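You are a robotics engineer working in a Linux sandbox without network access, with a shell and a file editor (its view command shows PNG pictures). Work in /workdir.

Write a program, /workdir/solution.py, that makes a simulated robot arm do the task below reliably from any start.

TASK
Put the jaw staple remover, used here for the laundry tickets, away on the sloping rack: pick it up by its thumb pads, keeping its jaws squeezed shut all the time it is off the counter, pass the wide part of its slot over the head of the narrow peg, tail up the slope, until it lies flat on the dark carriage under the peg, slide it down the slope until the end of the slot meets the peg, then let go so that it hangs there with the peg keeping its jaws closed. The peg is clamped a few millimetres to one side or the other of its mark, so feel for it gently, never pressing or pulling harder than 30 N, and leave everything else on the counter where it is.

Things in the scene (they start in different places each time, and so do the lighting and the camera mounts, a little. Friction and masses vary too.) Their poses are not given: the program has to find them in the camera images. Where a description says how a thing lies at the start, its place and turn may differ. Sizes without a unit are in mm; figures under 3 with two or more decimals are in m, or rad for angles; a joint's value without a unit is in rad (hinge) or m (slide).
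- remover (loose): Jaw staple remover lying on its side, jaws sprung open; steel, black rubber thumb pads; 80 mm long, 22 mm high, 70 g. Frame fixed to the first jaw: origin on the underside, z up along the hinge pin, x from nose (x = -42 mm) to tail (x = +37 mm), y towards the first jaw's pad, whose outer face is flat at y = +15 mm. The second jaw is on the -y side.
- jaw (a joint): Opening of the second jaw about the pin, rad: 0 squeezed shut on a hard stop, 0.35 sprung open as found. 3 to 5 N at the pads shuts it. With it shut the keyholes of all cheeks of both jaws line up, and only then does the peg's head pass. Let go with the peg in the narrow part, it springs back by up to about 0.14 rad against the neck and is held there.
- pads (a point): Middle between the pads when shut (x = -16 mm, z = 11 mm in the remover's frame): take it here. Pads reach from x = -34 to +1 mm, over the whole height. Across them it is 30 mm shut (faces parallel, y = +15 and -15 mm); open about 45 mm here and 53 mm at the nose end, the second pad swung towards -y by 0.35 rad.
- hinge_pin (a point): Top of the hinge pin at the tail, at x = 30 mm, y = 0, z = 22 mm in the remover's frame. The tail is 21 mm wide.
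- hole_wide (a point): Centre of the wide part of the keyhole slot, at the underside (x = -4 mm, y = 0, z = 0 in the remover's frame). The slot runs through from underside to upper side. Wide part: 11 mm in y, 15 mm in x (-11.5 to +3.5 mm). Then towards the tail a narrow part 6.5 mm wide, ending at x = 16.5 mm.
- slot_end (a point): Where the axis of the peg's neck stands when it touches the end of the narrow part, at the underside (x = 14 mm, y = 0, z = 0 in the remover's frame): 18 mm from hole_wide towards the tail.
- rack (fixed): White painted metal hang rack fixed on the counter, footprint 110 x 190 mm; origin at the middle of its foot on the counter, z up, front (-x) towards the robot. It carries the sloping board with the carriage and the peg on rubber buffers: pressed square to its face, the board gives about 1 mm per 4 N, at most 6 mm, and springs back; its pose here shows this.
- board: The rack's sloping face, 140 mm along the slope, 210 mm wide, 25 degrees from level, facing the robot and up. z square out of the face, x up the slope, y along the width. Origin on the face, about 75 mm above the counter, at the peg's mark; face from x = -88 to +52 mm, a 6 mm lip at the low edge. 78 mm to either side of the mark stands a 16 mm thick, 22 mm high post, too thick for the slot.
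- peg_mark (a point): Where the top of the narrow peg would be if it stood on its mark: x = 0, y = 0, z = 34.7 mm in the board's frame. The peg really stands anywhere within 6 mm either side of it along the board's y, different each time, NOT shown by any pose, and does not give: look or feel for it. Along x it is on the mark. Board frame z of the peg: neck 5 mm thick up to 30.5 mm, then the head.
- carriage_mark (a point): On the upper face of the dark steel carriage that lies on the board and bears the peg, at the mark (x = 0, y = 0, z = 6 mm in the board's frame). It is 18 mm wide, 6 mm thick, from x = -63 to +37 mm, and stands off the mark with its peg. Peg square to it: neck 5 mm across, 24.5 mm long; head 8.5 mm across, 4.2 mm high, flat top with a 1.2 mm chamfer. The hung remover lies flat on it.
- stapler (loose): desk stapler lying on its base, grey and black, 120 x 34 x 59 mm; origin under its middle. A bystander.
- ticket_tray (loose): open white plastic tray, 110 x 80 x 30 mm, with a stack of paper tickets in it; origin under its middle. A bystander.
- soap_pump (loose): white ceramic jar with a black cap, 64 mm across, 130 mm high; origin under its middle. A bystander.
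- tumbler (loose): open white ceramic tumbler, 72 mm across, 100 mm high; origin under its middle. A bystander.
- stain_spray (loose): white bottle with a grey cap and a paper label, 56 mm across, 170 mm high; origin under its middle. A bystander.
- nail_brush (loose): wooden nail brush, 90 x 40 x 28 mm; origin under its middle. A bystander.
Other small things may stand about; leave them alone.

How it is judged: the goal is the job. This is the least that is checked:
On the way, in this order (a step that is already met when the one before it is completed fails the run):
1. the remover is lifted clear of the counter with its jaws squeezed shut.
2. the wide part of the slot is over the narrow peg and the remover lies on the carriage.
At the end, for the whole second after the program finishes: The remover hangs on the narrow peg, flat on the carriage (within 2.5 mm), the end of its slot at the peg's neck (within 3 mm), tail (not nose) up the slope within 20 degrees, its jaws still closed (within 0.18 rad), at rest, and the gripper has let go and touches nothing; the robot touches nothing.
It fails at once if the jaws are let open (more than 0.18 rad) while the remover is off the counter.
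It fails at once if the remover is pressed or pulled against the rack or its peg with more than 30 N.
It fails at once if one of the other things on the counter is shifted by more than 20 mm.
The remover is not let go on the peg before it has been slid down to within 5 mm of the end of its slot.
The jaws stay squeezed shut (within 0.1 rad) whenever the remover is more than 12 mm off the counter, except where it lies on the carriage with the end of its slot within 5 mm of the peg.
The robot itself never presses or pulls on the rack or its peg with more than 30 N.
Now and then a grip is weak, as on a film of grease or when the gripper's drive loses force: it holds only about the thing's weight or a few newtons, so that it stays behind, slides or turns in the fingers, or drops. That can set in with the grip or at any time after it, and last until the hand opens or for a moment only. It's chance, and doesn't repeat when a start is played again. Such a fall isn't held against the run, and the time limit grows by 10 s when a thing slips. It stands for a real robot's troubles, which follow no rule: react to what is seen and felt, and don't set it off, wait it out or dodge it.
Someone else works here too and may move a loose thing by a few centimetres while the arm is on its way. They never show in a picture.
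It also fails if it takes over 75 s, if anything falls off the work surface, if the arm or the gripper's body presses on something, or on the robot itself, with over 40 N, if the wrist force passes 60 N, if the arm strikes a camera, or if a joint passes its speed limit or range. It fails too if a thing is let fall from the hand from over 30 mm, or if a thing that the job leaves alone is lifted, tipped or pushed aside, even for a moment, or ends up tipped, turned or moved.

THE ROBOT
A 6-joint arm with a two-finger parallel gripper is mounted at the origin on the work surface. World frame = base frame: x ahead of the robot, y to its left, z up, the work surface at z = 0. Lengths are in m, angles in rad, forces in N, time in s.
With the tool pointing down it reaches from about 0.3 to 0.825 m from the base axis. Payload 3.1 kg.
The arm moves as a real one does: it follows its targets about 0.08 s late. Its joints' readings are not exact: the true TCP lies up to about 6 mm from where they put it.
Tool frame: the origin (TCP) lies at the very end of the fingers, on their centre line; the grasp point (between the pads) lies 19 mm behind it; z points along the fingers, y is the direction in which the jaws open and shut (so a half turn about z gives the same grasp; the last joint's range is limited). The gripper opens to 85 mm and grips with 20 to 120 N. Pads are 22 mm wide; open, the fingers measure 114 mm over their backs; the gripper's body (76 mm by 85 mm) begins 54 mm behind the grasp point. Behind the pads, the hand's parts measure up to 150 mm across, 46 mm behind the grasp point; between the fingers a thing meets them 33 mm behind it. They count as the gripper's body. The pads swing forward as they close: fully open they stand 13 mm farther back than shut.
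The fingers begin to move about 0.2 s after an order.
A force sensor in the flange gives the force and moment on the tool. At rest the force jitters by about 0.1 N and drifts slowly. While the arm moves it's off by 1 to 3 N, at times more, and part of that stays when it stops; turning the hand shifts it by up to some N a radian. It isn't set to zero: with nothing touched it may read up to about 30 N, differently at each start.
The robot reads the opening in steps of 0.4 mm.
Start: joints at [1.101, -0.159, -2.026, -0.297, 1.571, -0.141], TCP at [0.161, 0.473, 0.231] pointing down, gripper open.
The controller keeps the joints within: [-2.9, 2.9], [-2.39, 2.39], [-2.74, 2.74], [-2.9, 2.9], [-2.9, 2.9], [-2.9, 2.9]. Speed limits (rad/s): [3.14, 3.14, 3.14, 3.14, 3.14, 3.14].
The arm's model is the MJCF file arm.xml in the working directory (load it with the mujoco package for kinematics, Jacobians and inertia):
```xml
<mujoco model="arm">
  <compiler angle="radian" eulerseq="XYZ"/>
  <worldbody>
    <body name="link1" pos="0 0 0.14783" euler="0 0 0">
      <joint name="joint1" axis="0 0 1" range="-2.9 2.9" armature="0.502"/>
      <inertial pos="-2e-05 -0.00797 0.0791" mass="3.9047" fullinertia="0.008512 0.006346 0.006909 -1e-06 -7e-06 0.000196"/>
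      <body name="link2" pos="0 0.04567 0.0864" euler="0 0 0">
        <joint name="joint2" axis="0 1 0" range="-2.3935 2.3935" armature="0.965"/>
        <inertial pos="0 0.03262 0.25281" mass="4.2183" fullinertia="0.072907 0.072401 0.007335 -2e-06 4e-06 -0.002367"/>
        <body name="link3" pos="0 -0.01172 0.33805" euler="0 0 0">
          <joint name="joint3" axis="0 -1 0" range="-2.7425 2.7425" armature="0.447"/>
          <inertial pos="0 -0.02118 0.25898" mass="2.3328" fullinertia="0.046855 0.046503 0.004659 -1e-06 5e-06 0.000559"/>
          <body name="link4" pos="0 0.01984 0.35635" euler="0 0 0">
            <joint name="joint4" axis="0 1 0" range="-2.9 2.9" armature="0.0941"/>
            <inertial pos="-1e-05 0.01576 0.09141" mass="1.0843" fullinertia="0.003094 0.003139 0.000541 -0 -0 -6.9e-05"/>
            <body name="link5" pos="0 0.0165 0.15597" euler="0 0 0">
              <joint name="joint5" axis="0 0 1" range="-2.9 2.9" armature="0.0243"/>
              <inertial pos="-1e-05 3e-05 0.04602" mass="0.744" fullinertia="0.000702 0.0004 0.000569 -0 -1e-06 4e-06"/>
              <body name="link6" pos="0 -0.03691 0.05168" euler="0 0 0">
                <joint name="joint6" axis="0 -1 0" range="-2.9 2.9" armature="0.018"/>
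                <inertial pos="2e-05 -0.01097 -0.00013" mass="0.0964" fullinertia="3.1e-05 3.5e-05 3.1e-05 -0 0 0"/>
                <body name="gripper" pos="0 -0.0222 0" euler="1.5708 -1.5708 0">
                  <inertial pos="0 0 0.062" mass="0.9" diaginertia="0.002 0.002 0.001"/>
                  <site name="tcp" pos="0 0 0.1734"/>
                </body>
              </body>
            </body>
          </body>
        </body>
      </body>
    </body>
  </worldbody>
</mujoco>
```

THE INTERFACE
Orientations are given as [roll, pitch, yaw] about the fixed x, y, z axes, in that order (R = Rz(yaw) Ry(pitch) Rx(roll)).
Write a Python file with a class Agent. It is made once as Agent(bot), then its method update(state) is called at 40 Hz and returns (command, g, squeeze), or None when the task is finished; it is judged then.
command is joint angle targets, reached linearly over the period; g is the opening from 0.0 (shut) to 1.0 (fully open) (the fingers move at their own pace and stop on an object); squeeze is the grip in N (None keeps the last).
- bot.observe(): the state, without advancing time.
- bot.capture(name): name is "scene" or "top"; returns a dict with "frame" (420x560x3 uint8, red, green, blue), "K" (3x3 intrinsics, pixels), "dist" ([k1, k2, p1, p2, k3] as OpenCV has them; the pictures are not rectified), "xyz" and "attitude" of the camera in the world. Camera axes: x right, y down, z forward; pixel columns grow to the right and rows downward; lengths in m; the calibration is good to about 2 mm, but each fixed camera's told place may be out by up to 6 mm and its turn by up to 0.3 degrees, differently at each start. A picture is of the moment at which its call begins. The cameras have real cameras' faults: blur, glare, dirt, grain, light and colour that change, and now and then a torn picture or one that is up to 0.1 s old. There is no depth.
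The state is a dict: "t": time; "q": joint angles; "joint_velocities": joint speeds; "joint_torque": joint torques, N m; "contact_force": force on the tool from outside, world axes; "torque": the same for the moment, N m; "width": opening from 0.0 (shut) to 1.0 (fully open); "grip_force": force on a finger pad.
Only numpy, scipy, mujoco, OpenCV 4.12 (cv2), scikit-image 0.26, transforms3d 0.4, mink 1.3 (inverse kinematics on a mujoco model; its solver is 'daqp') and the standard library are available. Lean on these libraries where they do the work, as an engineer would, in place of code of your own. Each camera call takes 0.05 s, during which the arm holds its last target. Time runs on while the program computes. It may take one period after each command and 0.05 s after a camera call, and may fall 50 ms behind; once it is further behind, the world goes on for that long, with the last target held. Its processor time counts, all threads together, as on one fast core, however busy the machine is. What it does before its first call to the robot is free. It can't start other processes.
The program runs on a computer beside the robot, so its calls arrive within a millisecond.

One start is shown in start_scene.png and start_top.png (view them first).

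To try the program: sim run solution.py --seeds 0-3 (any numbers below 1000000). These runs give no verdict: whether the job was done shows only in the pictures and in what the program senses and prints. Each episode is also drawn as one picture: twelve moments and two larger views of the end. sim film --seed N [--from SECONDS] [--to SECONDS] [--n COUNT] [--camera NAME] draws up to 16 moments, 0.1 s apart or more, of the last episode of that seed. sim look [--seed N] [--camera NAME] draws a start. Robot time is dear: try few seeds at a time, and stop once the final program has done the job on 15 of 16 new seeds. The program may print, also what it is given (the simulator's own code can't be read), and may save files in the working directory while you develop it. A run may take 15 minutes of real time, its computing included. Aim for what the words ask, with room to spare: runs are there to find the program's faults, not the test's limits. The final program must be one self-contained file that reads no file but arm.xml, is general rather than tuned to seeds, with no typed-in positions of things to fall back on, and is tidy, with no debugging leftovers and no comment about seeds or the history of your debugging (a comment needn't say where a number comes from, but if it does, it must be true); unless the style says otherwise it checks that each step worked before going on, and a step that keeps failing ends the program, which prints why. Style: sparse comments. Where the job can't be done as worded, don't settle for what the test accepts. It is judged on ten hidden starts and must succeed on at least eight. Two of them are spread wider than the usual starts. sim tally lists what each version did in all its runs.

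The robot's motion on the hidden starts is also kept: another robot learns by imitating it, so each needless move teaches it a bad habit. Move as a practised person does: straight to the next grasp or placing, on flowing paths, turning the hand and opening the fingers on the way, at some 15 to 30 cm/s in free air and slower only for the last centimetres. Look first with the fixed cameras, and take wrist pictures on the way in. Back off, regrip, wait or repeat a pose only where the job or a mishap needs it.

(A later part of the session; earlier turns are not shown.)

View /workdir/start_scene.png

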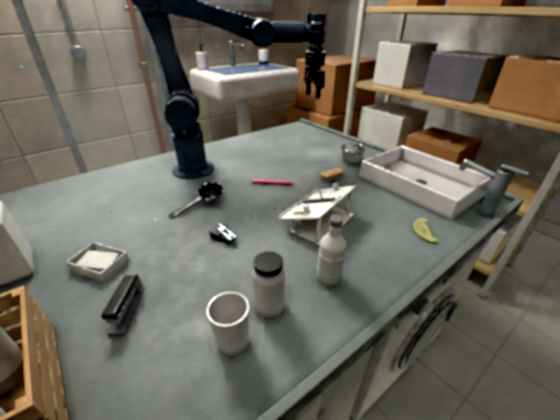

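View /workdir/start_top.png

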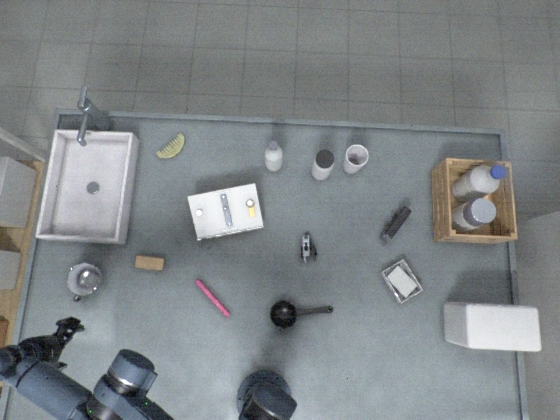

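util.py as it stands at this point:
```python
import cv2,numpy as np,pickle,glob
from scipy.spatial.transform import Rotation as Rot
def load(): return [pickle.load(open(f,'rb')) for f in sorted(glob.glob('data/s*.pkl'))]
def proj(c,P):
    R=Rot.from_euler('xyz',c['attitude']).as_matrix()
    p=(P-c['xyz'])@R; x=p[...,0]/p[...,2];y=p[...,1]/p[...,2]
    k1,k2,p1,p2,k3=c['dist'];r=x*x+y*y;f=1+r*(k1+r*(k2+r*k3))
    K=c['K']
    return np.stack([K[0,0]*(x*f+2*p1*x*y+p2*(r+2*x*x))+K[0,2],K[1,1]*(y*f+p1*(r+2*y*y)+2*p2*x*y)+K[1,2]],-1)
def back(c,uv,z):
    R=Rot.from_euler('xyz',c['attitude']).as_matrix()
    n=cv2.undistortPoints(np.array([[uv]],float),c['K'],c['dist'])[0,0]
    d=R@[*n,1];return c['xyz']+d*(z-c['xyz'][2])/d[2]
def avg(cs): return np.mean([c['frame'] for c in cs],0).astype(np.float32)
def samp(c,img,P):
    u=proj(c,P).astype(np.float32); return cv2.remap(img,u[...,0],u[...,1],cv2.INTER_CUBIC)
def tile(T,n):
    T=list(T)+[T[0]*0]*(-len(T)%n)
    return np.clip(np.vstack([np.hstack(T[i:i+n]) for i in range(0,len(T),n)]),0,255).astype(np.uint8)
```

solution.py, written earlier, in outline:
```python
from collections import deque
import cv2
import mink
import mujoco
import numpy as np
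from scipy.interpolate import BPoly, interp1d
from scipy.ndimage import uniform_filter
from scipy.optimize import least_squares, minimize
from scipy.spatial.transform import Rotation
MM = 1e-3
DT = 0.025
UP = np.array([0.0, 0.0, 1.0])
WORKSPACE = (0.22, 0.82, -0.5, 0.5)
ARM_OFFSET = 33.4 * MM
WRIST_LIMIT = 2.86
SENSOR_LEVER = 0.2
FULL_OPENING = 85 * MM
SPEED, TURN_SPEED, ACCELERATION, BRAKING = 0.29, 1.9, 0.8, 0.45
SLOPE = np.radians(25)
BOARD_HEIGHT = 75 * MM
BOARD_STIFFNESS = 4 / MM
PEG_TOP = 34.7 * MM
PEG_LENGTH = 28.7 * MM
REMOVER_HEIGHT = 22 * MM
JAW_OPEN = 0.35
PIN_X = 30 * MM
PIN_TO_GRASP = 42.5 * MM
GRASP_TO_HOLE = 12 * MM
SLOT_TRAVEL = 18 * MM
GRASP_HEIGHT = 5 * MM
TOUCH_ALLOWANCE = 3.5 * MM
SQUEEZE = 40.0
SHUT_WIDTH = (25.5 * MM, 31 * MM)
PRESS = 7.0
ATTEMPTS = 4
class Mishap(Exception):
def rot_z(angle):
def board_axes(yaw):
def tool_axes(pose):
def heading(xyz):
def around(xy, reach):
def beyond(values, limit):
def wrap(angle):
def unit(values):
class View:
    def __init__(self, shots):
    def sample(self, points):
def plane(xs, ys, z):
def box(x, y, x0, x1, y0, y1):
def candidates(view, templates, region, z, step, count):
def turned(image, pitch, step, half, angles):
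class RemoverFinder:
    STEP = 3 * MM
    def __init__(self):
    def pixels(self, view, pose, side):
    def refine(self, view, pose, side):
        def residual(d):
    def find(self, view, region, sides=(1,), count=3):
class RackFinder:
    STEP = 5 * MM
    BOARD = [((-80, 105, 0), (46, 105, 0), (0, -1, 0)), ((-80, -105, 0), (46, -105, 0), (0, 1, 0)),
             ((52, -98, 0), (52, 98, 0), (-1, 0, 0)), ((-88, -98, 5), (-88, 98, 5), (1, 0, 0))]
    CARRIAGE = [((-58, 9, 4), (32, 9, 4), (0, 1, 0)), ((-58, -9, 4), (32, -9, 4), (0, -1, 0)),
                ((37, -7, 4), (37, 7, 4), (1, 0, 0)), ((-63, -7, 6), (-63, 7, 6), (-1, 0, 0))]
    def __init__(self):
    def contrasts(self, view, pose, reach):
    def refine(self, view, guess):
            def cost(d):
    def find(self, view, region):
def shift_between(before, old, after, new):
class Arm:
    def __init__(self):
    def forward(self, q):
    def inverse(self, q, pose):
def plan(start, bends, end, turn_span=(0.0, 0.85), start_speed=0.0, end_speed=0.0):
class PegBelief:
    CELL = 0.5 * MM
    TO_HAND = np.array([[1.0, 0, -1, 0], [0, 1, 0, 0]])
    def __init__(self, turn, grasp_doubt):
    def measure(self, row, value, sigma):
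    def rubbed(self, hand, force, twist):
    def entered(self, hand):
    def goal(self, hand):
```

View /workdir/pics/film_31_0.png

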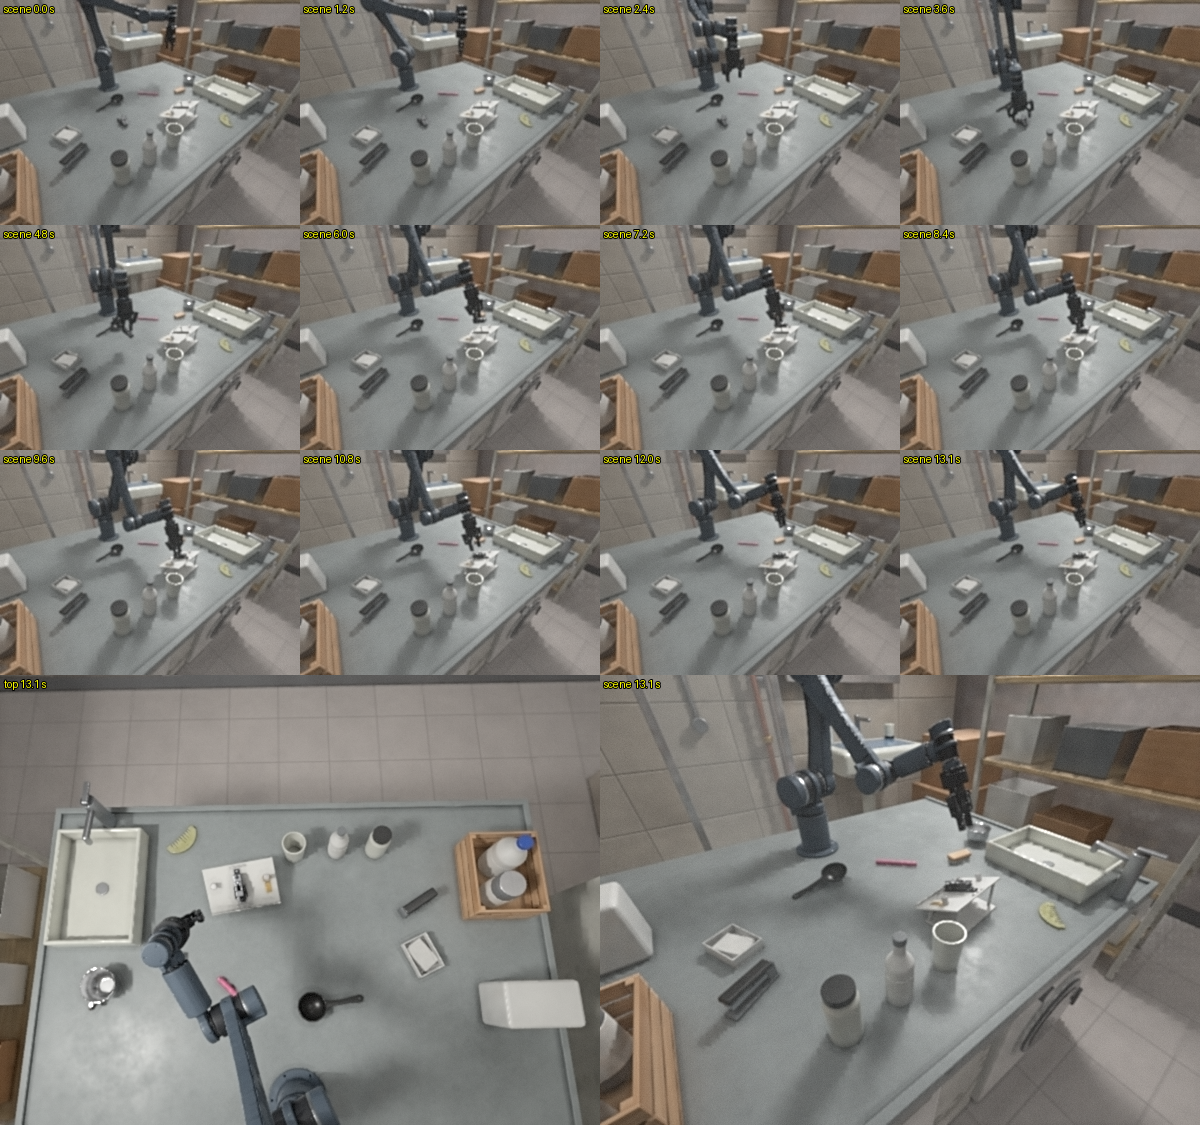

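```bash
cd /workdir; cat > id.py <<'E'
from util import *
import mujoco
np.set_printoptions(precision=3,suppress=True,linewidth=200)
m=mujoco.MjModel.from_xml_path('arm.xml');dd=mujoco.MjData(m)
for f in sorted(glob.glob('data/e*.pkl')):
    L=pickle.load(open(f,'rb'))['log'];L=[l for l in L if l[1]['t']>11]
    t=np.array([l[1]['t'] for l in L]);q=np.array([l[1]['q'] for l in L]);v=np.array([l[1]['joint_velocities'] for l in L]);tau=np.array([l[1]['joint_torque'] for l in L]);c=np.array([l[4] for l in L])
    G=[]
    for x in q: dd.qpos[:]=x;mujoco.mj_forward(m,dd);G.append(dd.qfrc_bias.copy())
    u=tau-np.array(G);print(f,np.diff(t).max())
    free=np.array([l[0][:2] in('mv','ba','po') for l in L])
    for j in range(6):
        best=[]
        for d in np.arange(0,.12,.005):
          for T in (0,.02,.04):
            tt=np.arange(t[0],t[-1]+.01,.001);r=np.interp(tt-d,t+.025,c[:,j])
            if T:
                from scipy.signal import lfilter
                a=.001/T;r=lfilter([a],[1,a-1],r-r[0])+r[0]
            rv=np.interp(t,tt,np.gradient(r,tt));e=np.interp(t,tt,r)-q[:,j]
            # differences over 2 ticks
            I=np.cumsum(e)*.025-e*.0125
            A=np.c_[e,I,v[:,j],rv];k=3;dA=A[k:]-A[:-k];du=u[k:,j]-u[:-k,j]
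            w=np.linalg.lstsq(dA,du,rcond=None)[0];best.append((np.std(dA@w-du)/np.std(du),d,T,w))
        b=min(best,key=lambda b:b[0])
        P=free&(v[:,j]>.008);N=free&(v[:,j]<-.008)
        print(j,'res %.2f d %.3f T %.2f'%b[:3],b[3],'fric',np.median(u[P,j]).round(2) if P.any() else None,np.median(u[N,j]).round(2) if N.any() else None,'range',u[:,j].min().round(2),u[:,j].max().round(2),'qnoise',np.median(abs(np.diff(q[:,j],2)))*1e3)
for f in sorted(glob.glob('data/r*.pkl')):
    L=[l for l in pickle.load(open(f,'rb'))['log'] if l['tag'] in('reach','carry')]
    q=np.array([l['st']['q'] for l in L]);v=np.array([l['st']['joint_velocities'] for l in L]);tau=np.array([l['st']['joint_torque'] for l in L]);G=[]
    for x in q: dd.qpos[:]=x;mujoco.mj_forward(m,dd);G.append(dd.qfrc_bias.copy())
    u=tau-np.array(G)
    print(f,[(np.median(u[v[:,j]>.03,j]).round(2).item(),np.median(u[v[:,j]<-.03,j]).round(2).item()) for j in range(6)])
E
python id.py 2>/dev/null
```

```text
data/e1799222418034737311.pkl 0.02500000000000213
0 res 0.78 d 0.010 T 0.04 [  62.584 1982.165   -8.179   27.056] fric 3.97 -3.99 range -5.53 5.52 qnoise 0.046140727435681206
1 res 0.23 d 0.020 T 0.04 [2055.231 7199.978 -143.248  131.669] fric 9.82 -10.46 range -12.01 12.3 qnoise 0.05708853890182275
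2 res 0.18 d 0.020 T 0.04 [1520.485 5689.628  -65.344   59.141] fric 7.21 -6.47 range -7.71 9.93 qnoise 0.05793863069092353
3 res 0.18 d 0.020 T 0.04 [ 676.695 2729.038  -19.155   16.589] fric 2.69 -3.02 range -3.69 3.29 qnoise 0.05820350430751908
4 res 0.75 d 0.065 T 0.04 [ 66.251 294.684  -0.4    18.07 ] fric 0.78 -0.79 range -1.19 1.04 qnoise 0.045186894235604846
5 res 0.12 d 0.030 T 0.04 [ 386.098 1622.399   -2.779    4.46 ] fric 0.9 -0.91 range -0.98 1.05 qnoise 0.031182009612017822
data/e1799222420006129863.pkl 0.02500000000000213
0 res 0.68 d 0.010 T 0.04 [ 671.965 3076.699  -57.903   46.937] fric 3.93 -3.98 range -5.07 5.24 qnoise 0.044470873091895236
1 res 0.21 d 0.020 T 0.04 [2103.183 7368.314 -137.827  129.342] fric None -10.96 range -15.01 14.09 qnoise 0.05133112252653227
2 res 0.21 d 0.020 T 0.04 [1592.583 5506.506  -61.426   51.787] fric 7.43 -6.66 range -8.46 9.04 qnoise 0.050323738643998084
3 res 0.17 d 0.020 T 0.04 [ 732.194 2644.754  -16.29    12.525] fric 2.66 -3.03 range -3.61 3.69 qnoise 0.05252454623105862
4 res 0.81 d 0.075 T 0.02 [ 78.403 438.527   0.006  36.083] fric None -0.8 range -1.07 1.09 qnoise 0.038927508964392565
5 res 0.99 d 0.000 T 0.00 [-9.140e+00  1.308e+03  1.686e+00  9.140e+08] fric None None range -0.49 0.9 qnoise 0.02986926700576653
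data/e1799222426403918731.pkl 0.02500000000000213
0 res 0.74 d 0.020 T 0.00 [ 352.715 2208.729  -25.672   17.852] fric 3.8 -4.02 range -5.31 6.22 qnoise 0.052659252485820485
1 res 0.35 d 0.025 T 0.02 [1835.291 4162.658  -98.389   83.331] fric 9.77 -10.26 range -25.17 12.12 qnoise 0.052033819960994876
2 res 0.34 d 0.015 T 0.04 [1379.321 4904.811  -44.9     41.431] fric 7.24 -6.48 range -7.75 9.87 qnoise 0.0566519827507328
3 res 0.22 d 0.020 T 0.04 [ 627.039 2698.52   -18.543   19.205] fric 2.68 -2.99 range -3.47 3.23 qnoise 0.058750754718062126
4 res 0.58 d 0.005 T 0.00 [218.634 521.024  -0.251  -7.321] fric 0.77 -0.8 range -1.02 1.06 qnoise 0.04029391026949547
5 res 0.82 d 0.020 T 0.02 [ 61.483 504.763  -1.364   2.872] fric 0.91 -0.91 range -1.0 1.16 qnoise 0.034537004067525245
data/r22846370.pkl [(nan, -4.48), (8.63, -6.92), (7.23, -8.23), (2.83, -2.84), (0.27, 0.33), (nan, -0.95)]
data/r22855357.pkl [(4.28, -4.54), (9.23, -7.18), (7.23, -8.26), (2.83, -2.93), (0.82, -0.81), (0.93, -0.91)]
data/r22861582.pkl [(4.36, -4.39), (9.84, -8.13), (7.37, -8.1), (2.79, -2.91), (0.81, -0.8), (0.96, -0.97)]
data/r22870560.pkl [(4.27, -4.51), (9.1, -7.43), (7.26, -8.19), (2.82, -2.97), (0.81, -0.8), (0.99, -0.94)]
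```

```bash
cd /workdir; cat > id2.py <<'E'
from util import *
from solution import *
np.set_printoptions(precision=2,suppress=True,linewidth=200,floatmode='fixed',sign=' ')
L=pickle.load(open('data/r22870560.pkl','rb'))['log'];a=Arm();q=L[0]['st']['q']
for i,l in enumerate(L):
    q=a.inverse(q,l['pose']);s=l['st']
    if 7<s['t']<12 and i%2==0:
        if 'q0' not in dir(): q0=q.copy()
        print('%.2f'%s['t'],'cmd',((q-q0)*1e3)[[0,4]],'q',((s['q']-q0)*1e3)[[0,4]],'v',s['joint_velocities'][[0,4]]*1e3,'tau',s['joint_torque'][[0,4]],l['feel'][1])
L=pickle.load(open(sorted(glob.glob('data/e*.pkl'))[0],'rb'))['log']
for l in [l for l in L if l[0] in('mv3','base3','down3')][:50]:
    s=l[1];print('%.2f'%s['t'],'cmd',(l[4]*1e3)[[0,4]],'q',(s['q']*1e3)[[0,4]],'v',s['joint_velocities'][[0,4]]*1e3,'tau',s['joint_torque'][[0,4]])
E
python id2.py
```

```text
7.03 cmd [ 0.00  0.00] q [ 0.24  0.16] v [ 0.11 -0.03] tau [ 3.52 -0.84] [-0.02  0.00  0.23]
7.08 cmd [-0.04  0.02] q [ 0.28  0.11] v [ 0.35 -0.02] tau [ 3.39 -0.83] [-0.04 -0.01  0.50]
7.12 cmd [-0.09  0.04] q [ 0.29  0.10] v [-0.08  0.03] tau [ 3.26 -0.83] [-0.03 -0.06 -0.19]
7.17 cmd [-0.14  0.06] q [ 0.24  0.11] v [ 0.17 -0.25] tau [ 3.10 -0.84] [-0.04 -0.03  0.14]
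7.22 cmd [-0.18  0.08] q [ 0.28  0.13] v [-1.05  0.01] tau [ 2.92 -0.83] [ 0.01 -0.01 -0.19]
7.28 cmd [-0.23  0.10] q [ 0.28  0.08] v [ 0.33  0.18] tau [ 2.74 -0.83] [-0.05 -0.04 -0.00]
7.33 cmd [-0.28  0.12] q [ 0.23  0.11] v [-0.14 -0.16] tau [ 2.54 -0.82] [-0.05 -0.06 -0.09]
7.38 cmd [-0.32  0.14] q [ 0.31  0.12] v [ 0.07  0.22] tau [ 2.31 -0.81] [-0.03 -0.06  0.47]
7.42 cmd [-0.37  0.16] q [ 0.27  0.13] v [-1.57  0.01] tau [ 2.10 -0.81] [-0.07 -0.04  0.09]
7.47 cmd [-0.41  0.17] q [ 0.28  0.11] v [ 0.83 -0.83] tau [ 1.86 -0.80] [-0.51 -0.17  0.89]
7.53 cmd [-0.44  0.19] q [ 0.27  0.09] v [ 0.63 -1.20] tau [ 1.61 -0.79] [-1.17 -0.25  2.16]
7.58 cmd [-0.47  0.20] q [ 0.27  0.04] v [-0.01 -0.09] tau [ 1.38 -0.76] [-1.68 -0.39  3.51]
7.62 cmd [ 0.21 -0.09] q [ 0.30 -0.01] v [ 0.37 -0.45] tau [ 1.34 -0.76] [-2.14 -0.45  4.42]
7.67 cmd [ 1.19 -0.50] q [ 0.31  0.02] v [ 0.21 -0.15] tau [ 2.71 -0.81] [-2.36 -0.55  5.65]
7.72 cmd [ 2.26 -0.95] q [ 0.28 -0.03] v [-0.53 -0.45] tau [ 4.65 -0.94] [-2.23 -0.51  6.12]
7.78 cmd [ 3.35 -1.41] q [ 0.70 -0.98] v [ 17.39 -40.48] tau [ 4.06 -0.73] [-2.04 -0.54  5.96]
7.83 cmd [ 4.46 -1.88] q [ 1.56 -3.18] v [ 18.81 -45.46] tau [ 3.93 -0.74] [-1.91 -0.51  6.41]
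7.88 cmd [ 5.57 -2.34] q [ 2.67 -5.78] v [ 22.62 -56.27] tau [ 3.96 -0.68] [-1.55 -0.48  6.44]
7.92 cmd [ 6.69 -2.82] q [ 3.85 -8.52] v [ 19.09 -24.92] tau [ 3.96 -0.43] [-1.21 -1.28  6.34]
7.97 cmd [ 7.80 -3.29] q [ 3.95 -8.39] v [-8.49 11.83] tau [ 4.32 -0.10] [-1.42 -1.03  6.13]
8.03 cmd [ 8.93 -3.76] q [ 3.87 -8.44] v [ 3.94 -7.09] tau [ 4.32  0.16] [-1.35 -1.15  7.11]
8.07 cmd [10.05 -4.23] q [ 3.94 -8.42] v [-1.93  3.06] tau [ 4.32  0.40] [-1.37 -1.15  6.92]
8.12 cmd [11.18 -4.71] q [ 3.91 -8.44] v [ 1.81 -0.92] tau [ 4.33  0.59] [-1.48 -1.22  7.02]
8.18 cmd [12.31 -5.18] q [ 3.92 -8.42] v [-0.30  0.33] tau [ 4.33  0.75] [-1.65 -1.19  6.84]
8.22 cmd [13.43 -5.66] q [ 3.97 -8.48] v [  6.24 -12.78] tau [ 4.98  0.87] [-1.77 -1.30  6.95]
8.28 cmd [14.53 -6.12] q [ 5.71 -8.51] v [ 74.78 -56.25] tau [ 5.70  0.99] [-2.11 -1.18  5.73]
8.32 cmd [14.79 -6.23] q [ 8.81 -3.34] v [  51.22  166.80] tau [ 3.74  0.71] [-0.09 -0.05 -0.72]
8.38 cmd [14.52 -6.11] q [11.16 -8.34] v [ 19.36 -28.15] tau [ 3.92  0.61] [ 0.76 -2.39  1.09]
8.43 cmd [14.03 -5.91] q [11.11 -8.28] v [ 13.50 -16.39] tau [ 6.26  0.78] [ 0.81 -2.25  1.08]
8.47 cmd [13.36 -5.62] q [11.51 -8.31] v [  1.60  19.30] tau [ 5.84  1.01] [ 0.60 -2.35  0.98]
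8.53 cmd [13.27 -5.59] q [12.65 -7.13] v [ 15.31   1.93] tau [ 3.76  0.94] [ 0.86 -1.00  2.60]
8.57 cmd [13.03 -5.49] q [12.87 -7.21] v [ 0.96 -1.71] tau [ 4.29  1.09] [-1.22 -1.26  6.86]
8.62 cmd [12.71 -5.35] q [12.91 -7.37] v [ 2.95 -5.35] tau [ 4.26  1.24] [-3.52 -1.89  8.85]
8.68 cmd [12.36 -5.20] q [12.93 -7.37] v [ 0.59 -0.20] tau [ 3.95  1.30] [-4.49 -2.02  9.08]
8.72 cmd [11.99 -5.05] q [13.07 -7.14] v [-2.66 12.79] tau [ 3.36  1.20] [-4.34 -2.12  9.06]
8.78 cmd [11.61 -4.89] q [12.97 -6.76] v [ 1.48 -2.37] tau [ 2.77  1.18] [-4.53 -2.02  9.05]
8.82 cmd [11.22 -4.72] q [13.01 -6.77] v [-0.25 -0.74] tau [ 2.17  1.23] [-4.96 -2.08  9.21]
8.88 cmd [10.82 -4.56] q [12.99 -6.73] v [ 0.72 -0.60] tau [ 1.58  1.30] [-5.05 -1.99  9.02]
8.93 cmd [10.41 -4.38] q [13.03 -6.72] v [ 0.04  1.30] tau [ 0.97  1.37] [-4.83 -1.92  8.85]
8.97 cmd [10.00 -4.21] q [12.88 -6.29] v [-1.09  5.57] tau [ 0.33  1.21] [-5.22 -2.24  9.15]
9.03 cmd [ 9.58 -4.03] q [12.88 -6.28] v [-0.33  1.06] tau [-0.29  1.28] [-5.15 -2.40  8.59]
9.07 cmd [ 9.16 -3.86] q [12.90 -6.32] v [-0.63  0.28] tau [-0.92  1.36] [-4.67 -2.29  9.11]
9.12 cmd [ 8.74 -3.68] q [12.89 -6.31] v [ 0.55 -0.11] tau [-1.57  1.42] [-4.90 -2.44  9.58]
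9.18 cmd [ 8.32 -3.50] q [12.89 -6.34] v [ 0.34 -0.94] tau [-2.20  1.49] [-4.73 -2.44 10.05]
9.22 cmd [ 7.90 -3.33] q [12.79 -6.07] v [-4.98 12.85] tau [-2.81  1.37] [-4.69 -2.82  9.68]
9.28 cmd [ 7.48 -3.15] q [12.80 -6.00] v [-0.41  2.50] tau [-3.46  1.43] [-4.88 -3.13  9.61]
9.32 cmd [ 7.06 -2.97] q [12.81 -5.99] v [ 0.48 -1.55] tau [-4.08  1.52] [-4.98 -2.98  9.41]
9.38 cmd [ 6.63 -2.79] q [12.77 -5.98] v [ 0.46 -1.28] tau [-4.70  1.58] [-5.13 -2.89  8.71]
9.43 cmd [ 6.21 -2.61] q [12.45 -5.17] v [-10.04  26.06] tau [-3.58  1.26] [-5.03 -2.44  8.73]
9.47 cmd [ 5.77 -2.43] q [12.15 -4.51] v [-5.72 11.55] tau [-3.89  1.18] [-4.57 -2.07  7.89]
9.53 cmd [ 5.32 -2.24] q [11.82 -3.89] v [-5.70 11.23] tau [-4.01  1.06] [-4.39 -1.61  7.81]
9.57 cmd [ 4.86 -2.05] q [11.55 -3.36] v [-6.23 12.56] tau [-4.22  0.96] [-4.22 -1.22  7.50]
9.62 cmd [ 4.38 -1.84] q [11.28 -2.85] v [-3.85  6.93] tau [-4.30  0.89] [-3.89 -0.86  6.97]
9.68 cmd [ 3.88 -1.63] q [11.19 -2.64] v [-0.99  2.88] tau [-4.29  0.90] [-3.75 -0.92  6.64]
9.72 cmd [ 3.37 -1.42] q [11.08 -2.46] v [-1.37  3.86] tau [-4.31  0.90] [-3.45 -1.00  6.68]
9.78 cmd [ 2.86 -1.20] q [10.95 -2.20] v [-1.78  4.97] tau [-4.30  0.89] [-3.75 -0.95  7.05]
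9.82 cmd [ 2.33 -0.98] q [10.89 -2.00] v [-2.12  3.69] tau [-4.31  0.89] [-3.80 -0.96  6.75]
9.88 cmd [ 1.80 -0.76] q [10.75 -1.83] v [-2.10  4.25] tau [-4.29  0.91] [-3.52 -0.93  6.73]
9.93 cmd [ 1.26 -0.53] q [10.66 -1.59] v [-1.98  4.52] tau [-4.30  0.90] [-3.62 -0.94  6.84]
9.97 cmd [ 0.71 -0.30] q [10.52 -1.34] v [-2.63  4.40] tau [-4.30  0.89] [-3.73 -0.99  6.84]
10.03 cmd [ 0.16 -0.07] q [10.46 -1.16] v [-1.41  3.92] tau [-4.30  0.91] [-3.88 -1.01  7.08]
10.07 cmd [-0.40  0.17] q [10.35 -0.90] v [-2.04  4.73] tau [-4.30  0.90] [-3.64 -0.95  6.84]
10.12 cmd [-0.96  0.41] q [10.23 -0.63] v [-1.89  4.02] tau [-4.31  0.90] [-3.82 -0.95  6.96]
10.18 cmd [-1.53  0.64] q [10.16 -0.45] v [-1.70  5.21] tau [-4.30  0.91] [-3.76 -0.97  7.11]
10.22 cmd [-2.10  0.88] q [10.05 -0.21] v [-1.93  4.67] tau [-4.30  0.91] [-3.91 -0.96  7.17]
10.28 cmd [-2.67  1.13] q [ 9.97 -0.01] v [-2.64  4.26] tau [-4.31  0.93] [-3.72 -0.99  6.91]
10.32 cmd [-3.24  1.37] q [ 9.85  0.24] v [-2.27  4.61] tau [-4.29  0.91] [-3.91 -0.99  7.21]
10.38 cmd [-3.82  1.61] q [ 9.74  0.48] v [-1.81  3.90] tau [-4.30  0.92] [-4.01 -1.04  7.20]
10.43 cmd [-4.40  1.85] q [ 9.61  0.83] v [-2.90  5.18] tau [-4.30  0.89] [-3.72 -0.95  6.80]
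10.47 cmd [-4.98  2.10] q [ 9.46  1.10] v [-2.19  6.32] tau [-4.30  0.89] [-3.51 -0.82  6.53]
10.53 cmd [-5.58  2.35] q [ 9.36  1.34] v [-1.88  4.49] tau [-4.30  0.87] [-3.48 -0.84  6.52]
10.57 cmd [-6.17  2.60] q [ 9.23  1.59] v [-1.24  4.38] tau [-4.30  0.89] [-3.65 -0.86  6.57]
10.62 cmd [-6.77  2.85] q [ 9.17  1.81] v [-2.30  5.63] tau [-4.31  0.89] [-3.38 -0.86  6.22]
10.68 cmd [-7.37  3.10] q [ 9.00  2.17] v [-4.77  9.90] tau [-4.51  0.86] [-3.49 -0.80  6.30]
10.72 cmd [-7.97  3.36] q [ 8.50  3.14] v [-10.67  23.84] tau [-4.67  0.74] [-3.27 -0.21  5.58]
10.78 cmd [-8.58  3.62] q [ 7.99  4.36] v [-10.56  27.06] tau [-4.70  0.74] [-3.19 -0.26  6.03]
10.82 cmd [-9.18  3.87] q [ 7.41  5.75] v [-11.95  29.62] tau [-4.68  0.74] [-3.22 -0.25  6.53]
10.88 cmd [-9.79  4.13] q [ 6.84  7.21] v [-12.08  29.60] tau [-4.67  0.74] [-3.28 -0.28  6.32]
10.93 cmd [-10.40   4.38] q [ 6.21  8.68] v [-12.16  30.62] tau [-4.68  0.75] [-3.31 -0.21  6.65]
10.97 cmd [-11.00   4.64] q [  5.67  10.16] v [-11.38  28.90] tau [-4.71  0.73] [-3.54 -0.25  6.46]
11.03 cmd [-11.61   4.89] q [  5.05  11.63] v [-10.87  20.42] tau [-4.68  0.70] [-3.41  0.03  6.61]
11.07 cmd [-12.22   5.15] q [  4.67  12.32] v [-7.19 15.49] tau [-5.28  0.57] [-3.38  0.57  6.31]
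11.12 cmd [-12.83   5.41] q [  4.27  12.98] v [-7.79 12.97] tau [-5.47  0.50] [-2.82  1.04  6.29]
11.18 cmd [-13.43   5.66] q [  3.93  13.59] v [-7.48 12.60] tau [-5.80  0.40] [-2.69  1.56  6.29]
11.22 cmd [-14.04   5.92] q [  3.56  14.05] v [-9.19  7.08] tau [-6.03  0.35] [-2.35  1.80  6.29]
11.28 cmd [-14.65   6.17] q [  3.05  14.53] v [-9.40 11.40] tau [-6.06  0.30] [-2.09  2.05  5.96]
11.32 cmd [-15.25   6.43] q [  2.52  14.82] v [-20.86   2.65] tau [-7.01 -0.08] [-1.46  2.49  5.26]
11.38 cmd [-15.71   6.62] q [  0.27  13.59] v [-85.86  54.44] tau [-6.05 -0.67] [-1.70 -0.29  3.05]
11.43 cmd [-15.91   6.71] q [-3.44 11.48] v [-73.19 -12.09] tau [-3.83 -0.75] [-2.41 -0.37 -0.99]
11.47 cmd [-15.54   6.55] q [-5.61 14.21] v [  8.01 -19.57] tau [-6.38 -1.24] [-5.81  3.44 -0.32]
11.53 cmd [-14.80   6.24] q [-6.24 15.13] v [-8.03  1.87] tau [-8.30 -1.44] [-7.17  6.31  3.50]
11.57 cmd [-14.17   5.97] q [-6.29 14.96] v [-3.87  6.84] tau [-8.29 -1.54] [-7.18  5.76  5.61]
11.62 cmd [-13.53   5.70] q [-6.21 14.91] v [-0.28  1.01] tau [-7.19 -1.64] [-7.41  5.40  5.91]
11.68 cmd [-12.91   5.44] q [-6.23 14.91] v [ 1.57 -0.98] tau [-6.23 -1.75] [-7.99  5.42  6.23]
11.72 cmd [-12.27   5.17] q [-6.23 14.90] v [ 0.60 -0.59] tau [-5.29 -1.85] [-8.67  5.40  6.50]
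11.78 cmd [-11.61   4.89] q [-6.23 14.89] v [ 0.37 -0.61] tau [-4.31 -1.97] [-9.11  5.34  6.27]
11.82 cmd [-10.95   4.61] q [-6.22 14.86] v [-0.26  0.55] tau [-3.31 -2.06] [-9.77  5.20  6.20]
11.88 cmd [-10.27   4.33] q [-6.22 14.86] v [-0.04  0.27] tau [-2.30 -2.18] [-10.53   5.16   6.29]
11.93 cmd [-9.57  4.03] q [-6.19 14.81] v [ 0.73 -0.09] tau [-1.25 -2.29] [-11.39   5.05   6.06]
11.97 cmd [-8.85  3.73] q [-6.18 14.86] v [ 0.90  0.55] tau [-0.17 -2.42] [-12.43   4.89   5.88]
16.19 cmd [  155.12  1573.09] q [  159.60  1570.27] v [ 1.76  9.62] tau [-4.25  0.79]
16.22 cmd [  154.06  1573.54] q [  159.65  1570.54] v [-0.01 14.58] tau [-4.42  0.79]
16.24 cmd [  152.99  1574.00] q [  159.54  1570.98] v [-9.28 15.42] tau [-4.40  0.76]
16.27 cmd [  151.91  1574.45] q [  159.19  1571.42] v [-17.40  18.66] tau [-4.37  0.77]
16.29 cmd [  150.83  1574.91] q [  158.53  1572.12] v [-37.26  48.29] tau [-5.25  0.73]
16.32 cmd [  149.75  1575.36] q [  157.30  1573.71] v [-58.70  62.65] tau [-4.70  0.74]
16.34 cmd [  148.67  1575.82] q [  155.82  1574.51] v [-59.87   2.49] tau [-4.04  0.76]
16.37 cmd [  147.58  1576.28] q [  154.35  1574.75] v [-57.63  14.39] tau [-3.85  0.80]
16.39 cmd [  146.49  1576.74] q [  152.95  1575.24] v [-55.60  18.68] tau [-3.95  0.79]
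16.42 cmd [  145.39  1577.21] q [  151.56  1575.69] v [-54.74  18.02] tau [-4.06  0.79]
16.44 cmd [  144.29  1577.67] q [  150.18  1576.11] v [-55.41  16.46] tau [-4.03  0.78]
16.47 cmd [  143.19  1578.14] q [  148.79  1576.52] v [-55.65  17.53] tau [-3.96  0.78]
16.49 cmd [  142.08  1578.60] q [  147.43  1577.02] v [-53.15  17.46] tau [-3.95  0.79]
16.52 cmd [  140.97  1579.07] q [  146.10  1577.46] v [-52.92  18.81] tau [-3.99  0.80]
16.54 cmd [  139.86  1579.54] q [  144.76  1577.90] v [-51.67  18.26] tau [-4.00  0.80]
16.57 cmd [  138.74  1580.01] q [  143.49  1578.38] v [-50.69  18.02] tau [-4.00  0.80]
16.59 cmd [  137.62  1580.49] q [  142.24  1578.87] v [-50.05  18.40] tau [-3.99  0.79]
16.62 cmd [  136.50  1580.96] q [  141.02  1579.29] v [-50.15  18.66] tau [-3.98  0.79]
16.64 cmd [  136.50  1580.96] q [  139.78  1579.76] v [-47.92  18.91] tau [-4.00  0.80]
16.67 cmd [  136.50  1580.96] q [  138.55  1580.23] v [-47.18  14.21] tau [-3.86  0.79]
16.69 cmd [  136.50  1580.96] q [  137.52  1580.44] v [-37.55   9.71] tau [-3.70  0.84]
16.72 cmd [  136.50  1580.96] q [  136.71  1580.65] v [-27.72   6.87] tau [-3.70  0.82]
16.74 cmd [  136.50  1580.96] q [  136.13  1580.82] v [-19.69   3.04] tau [-3.73  0.82]
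16.77 cmd [  136.50  1580.96] q [  135.72  1580.88] v [-12.46   2.10] tau [-3.76  0.81]
16.79 cmd [  136.50  1580.96] q [  135.52  1580.89] v [-5.46  0.51] tau [-3.74  0.81]
16.82 cmd [  136.50  1580.96] q [  135.47  1580.95] v [ 1.10  1.80] tau [-3.72  0.81]
16.84 cmd [  136.50  1580.96] q [  135.52  1580.98] v [ 3.88  3.86] tau [-3.50  0.79]
16.87 cmd [  136.50  1580.96] q [  135.55  1581.11] v [-0.64  0.73] tau [-3.33  0.77]
16.89 cmd [  136.50  1580.96] q [  135.53  1581.04] v [-3.58 -0.82] tau [-3.16  0.78]
16.92 cmd [  136.50  1580.96] q [  135.44  1581.03] v [-0.01  0.22] tau [-2.99  0.77]
16.94 cmd [  136.50  1580.96] q [  135.54  1581.07] v [ 3.58  1.22] tau [-2.84  0.75]
16.97 cmd [  136.50  1580.96] q [  135.59  1581.08] v [ 0.05 -0.40] tau [-2.70  0.76]
16.99 cmd [  136.50  1580.96] q [  135.55  1581.08] v [-3.34 -1.36] tau [-2.55  0.75]
17.02 cmd [  136.50  1580.96] q [  135.44  1581.05] v [-1.02 -0.30] tau [-2.40  0.75]
17.04 cmd [  136.51  1580.96] q [  135.51  1581.05] v [ 2.50  0.97] tau [-2.25  0.73]
17.07 cmd [  136.52  1580.96] q [  135.54  1581.07] v [ 1.24  0.03] tau [-2.09  0.75]
17.09 cmd [  136.52  1580.95] q [  135.54  1581.05] v [-2.65 -1.51] tau [-1.94  0.74]
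17.12 cmd [  136.53  1580.95] q [  135.48  1581.09] v [-0.89 -1.43] tau [-1.77  0.72]
17.14 cmd [  136.54  1580.95] q [  135.49  1581.06] v [ 1.94  1.25] tau [-1.60  0.72]
17.17 cmd [  136.54  1580.94] q [  135.54  1581.06] v [ 1.50 -0.02] tau [-1.43  0.73]
17.19 cmd [  136.55  1580.94] q [  135.54  1581.08] v [-1.07 -0.87] tau [-1.27  0.72]
17.22 cmd [  136.56  1580.94] q [  135.51  1581.02] v [-1.17  0.94] tau [-1.13  0.71]
17.24 cmd [  136.57  1580.93] q [  135.54  1581.08] v [-0.23 -0.48] tau [-0.96  0.70]
17.27 cmd [  136.57  1580.93] q [  135.51  1581.05] v [-0.21 -0.02] tau [-0.80  0.70]
17.29 cmd [  136.58  1580.93] q [  135.55  1581.12] v [-1.61 -0.11] tau [-0.63  0.70]
17.32 cmd [  136.59  1580.93] q [  135.47  1581.07] v [-1.18 -0.63] tau [-0.47  0.69]
17.34 cmd [  136.60  1580.92] q [  135.50  1581.04] v [ 0.42  0.42] tau [-0.30  0.68]
17.37 cmd [  136.60  1580.92] q [  135.53  1581.08] v [ 2.11 -0.60] tau [-0.13  0.68]
17.39 cmd [  136.61  1580.92] q [  135.55  1581.11] v [ 0.15  0.61] tau [ 0.05  0.68]
17.42 cmd [  136.62  1580.91] q [  135.55  1581.04] v [-2.17 -1.45] tau [ 0.21  0.66]
```

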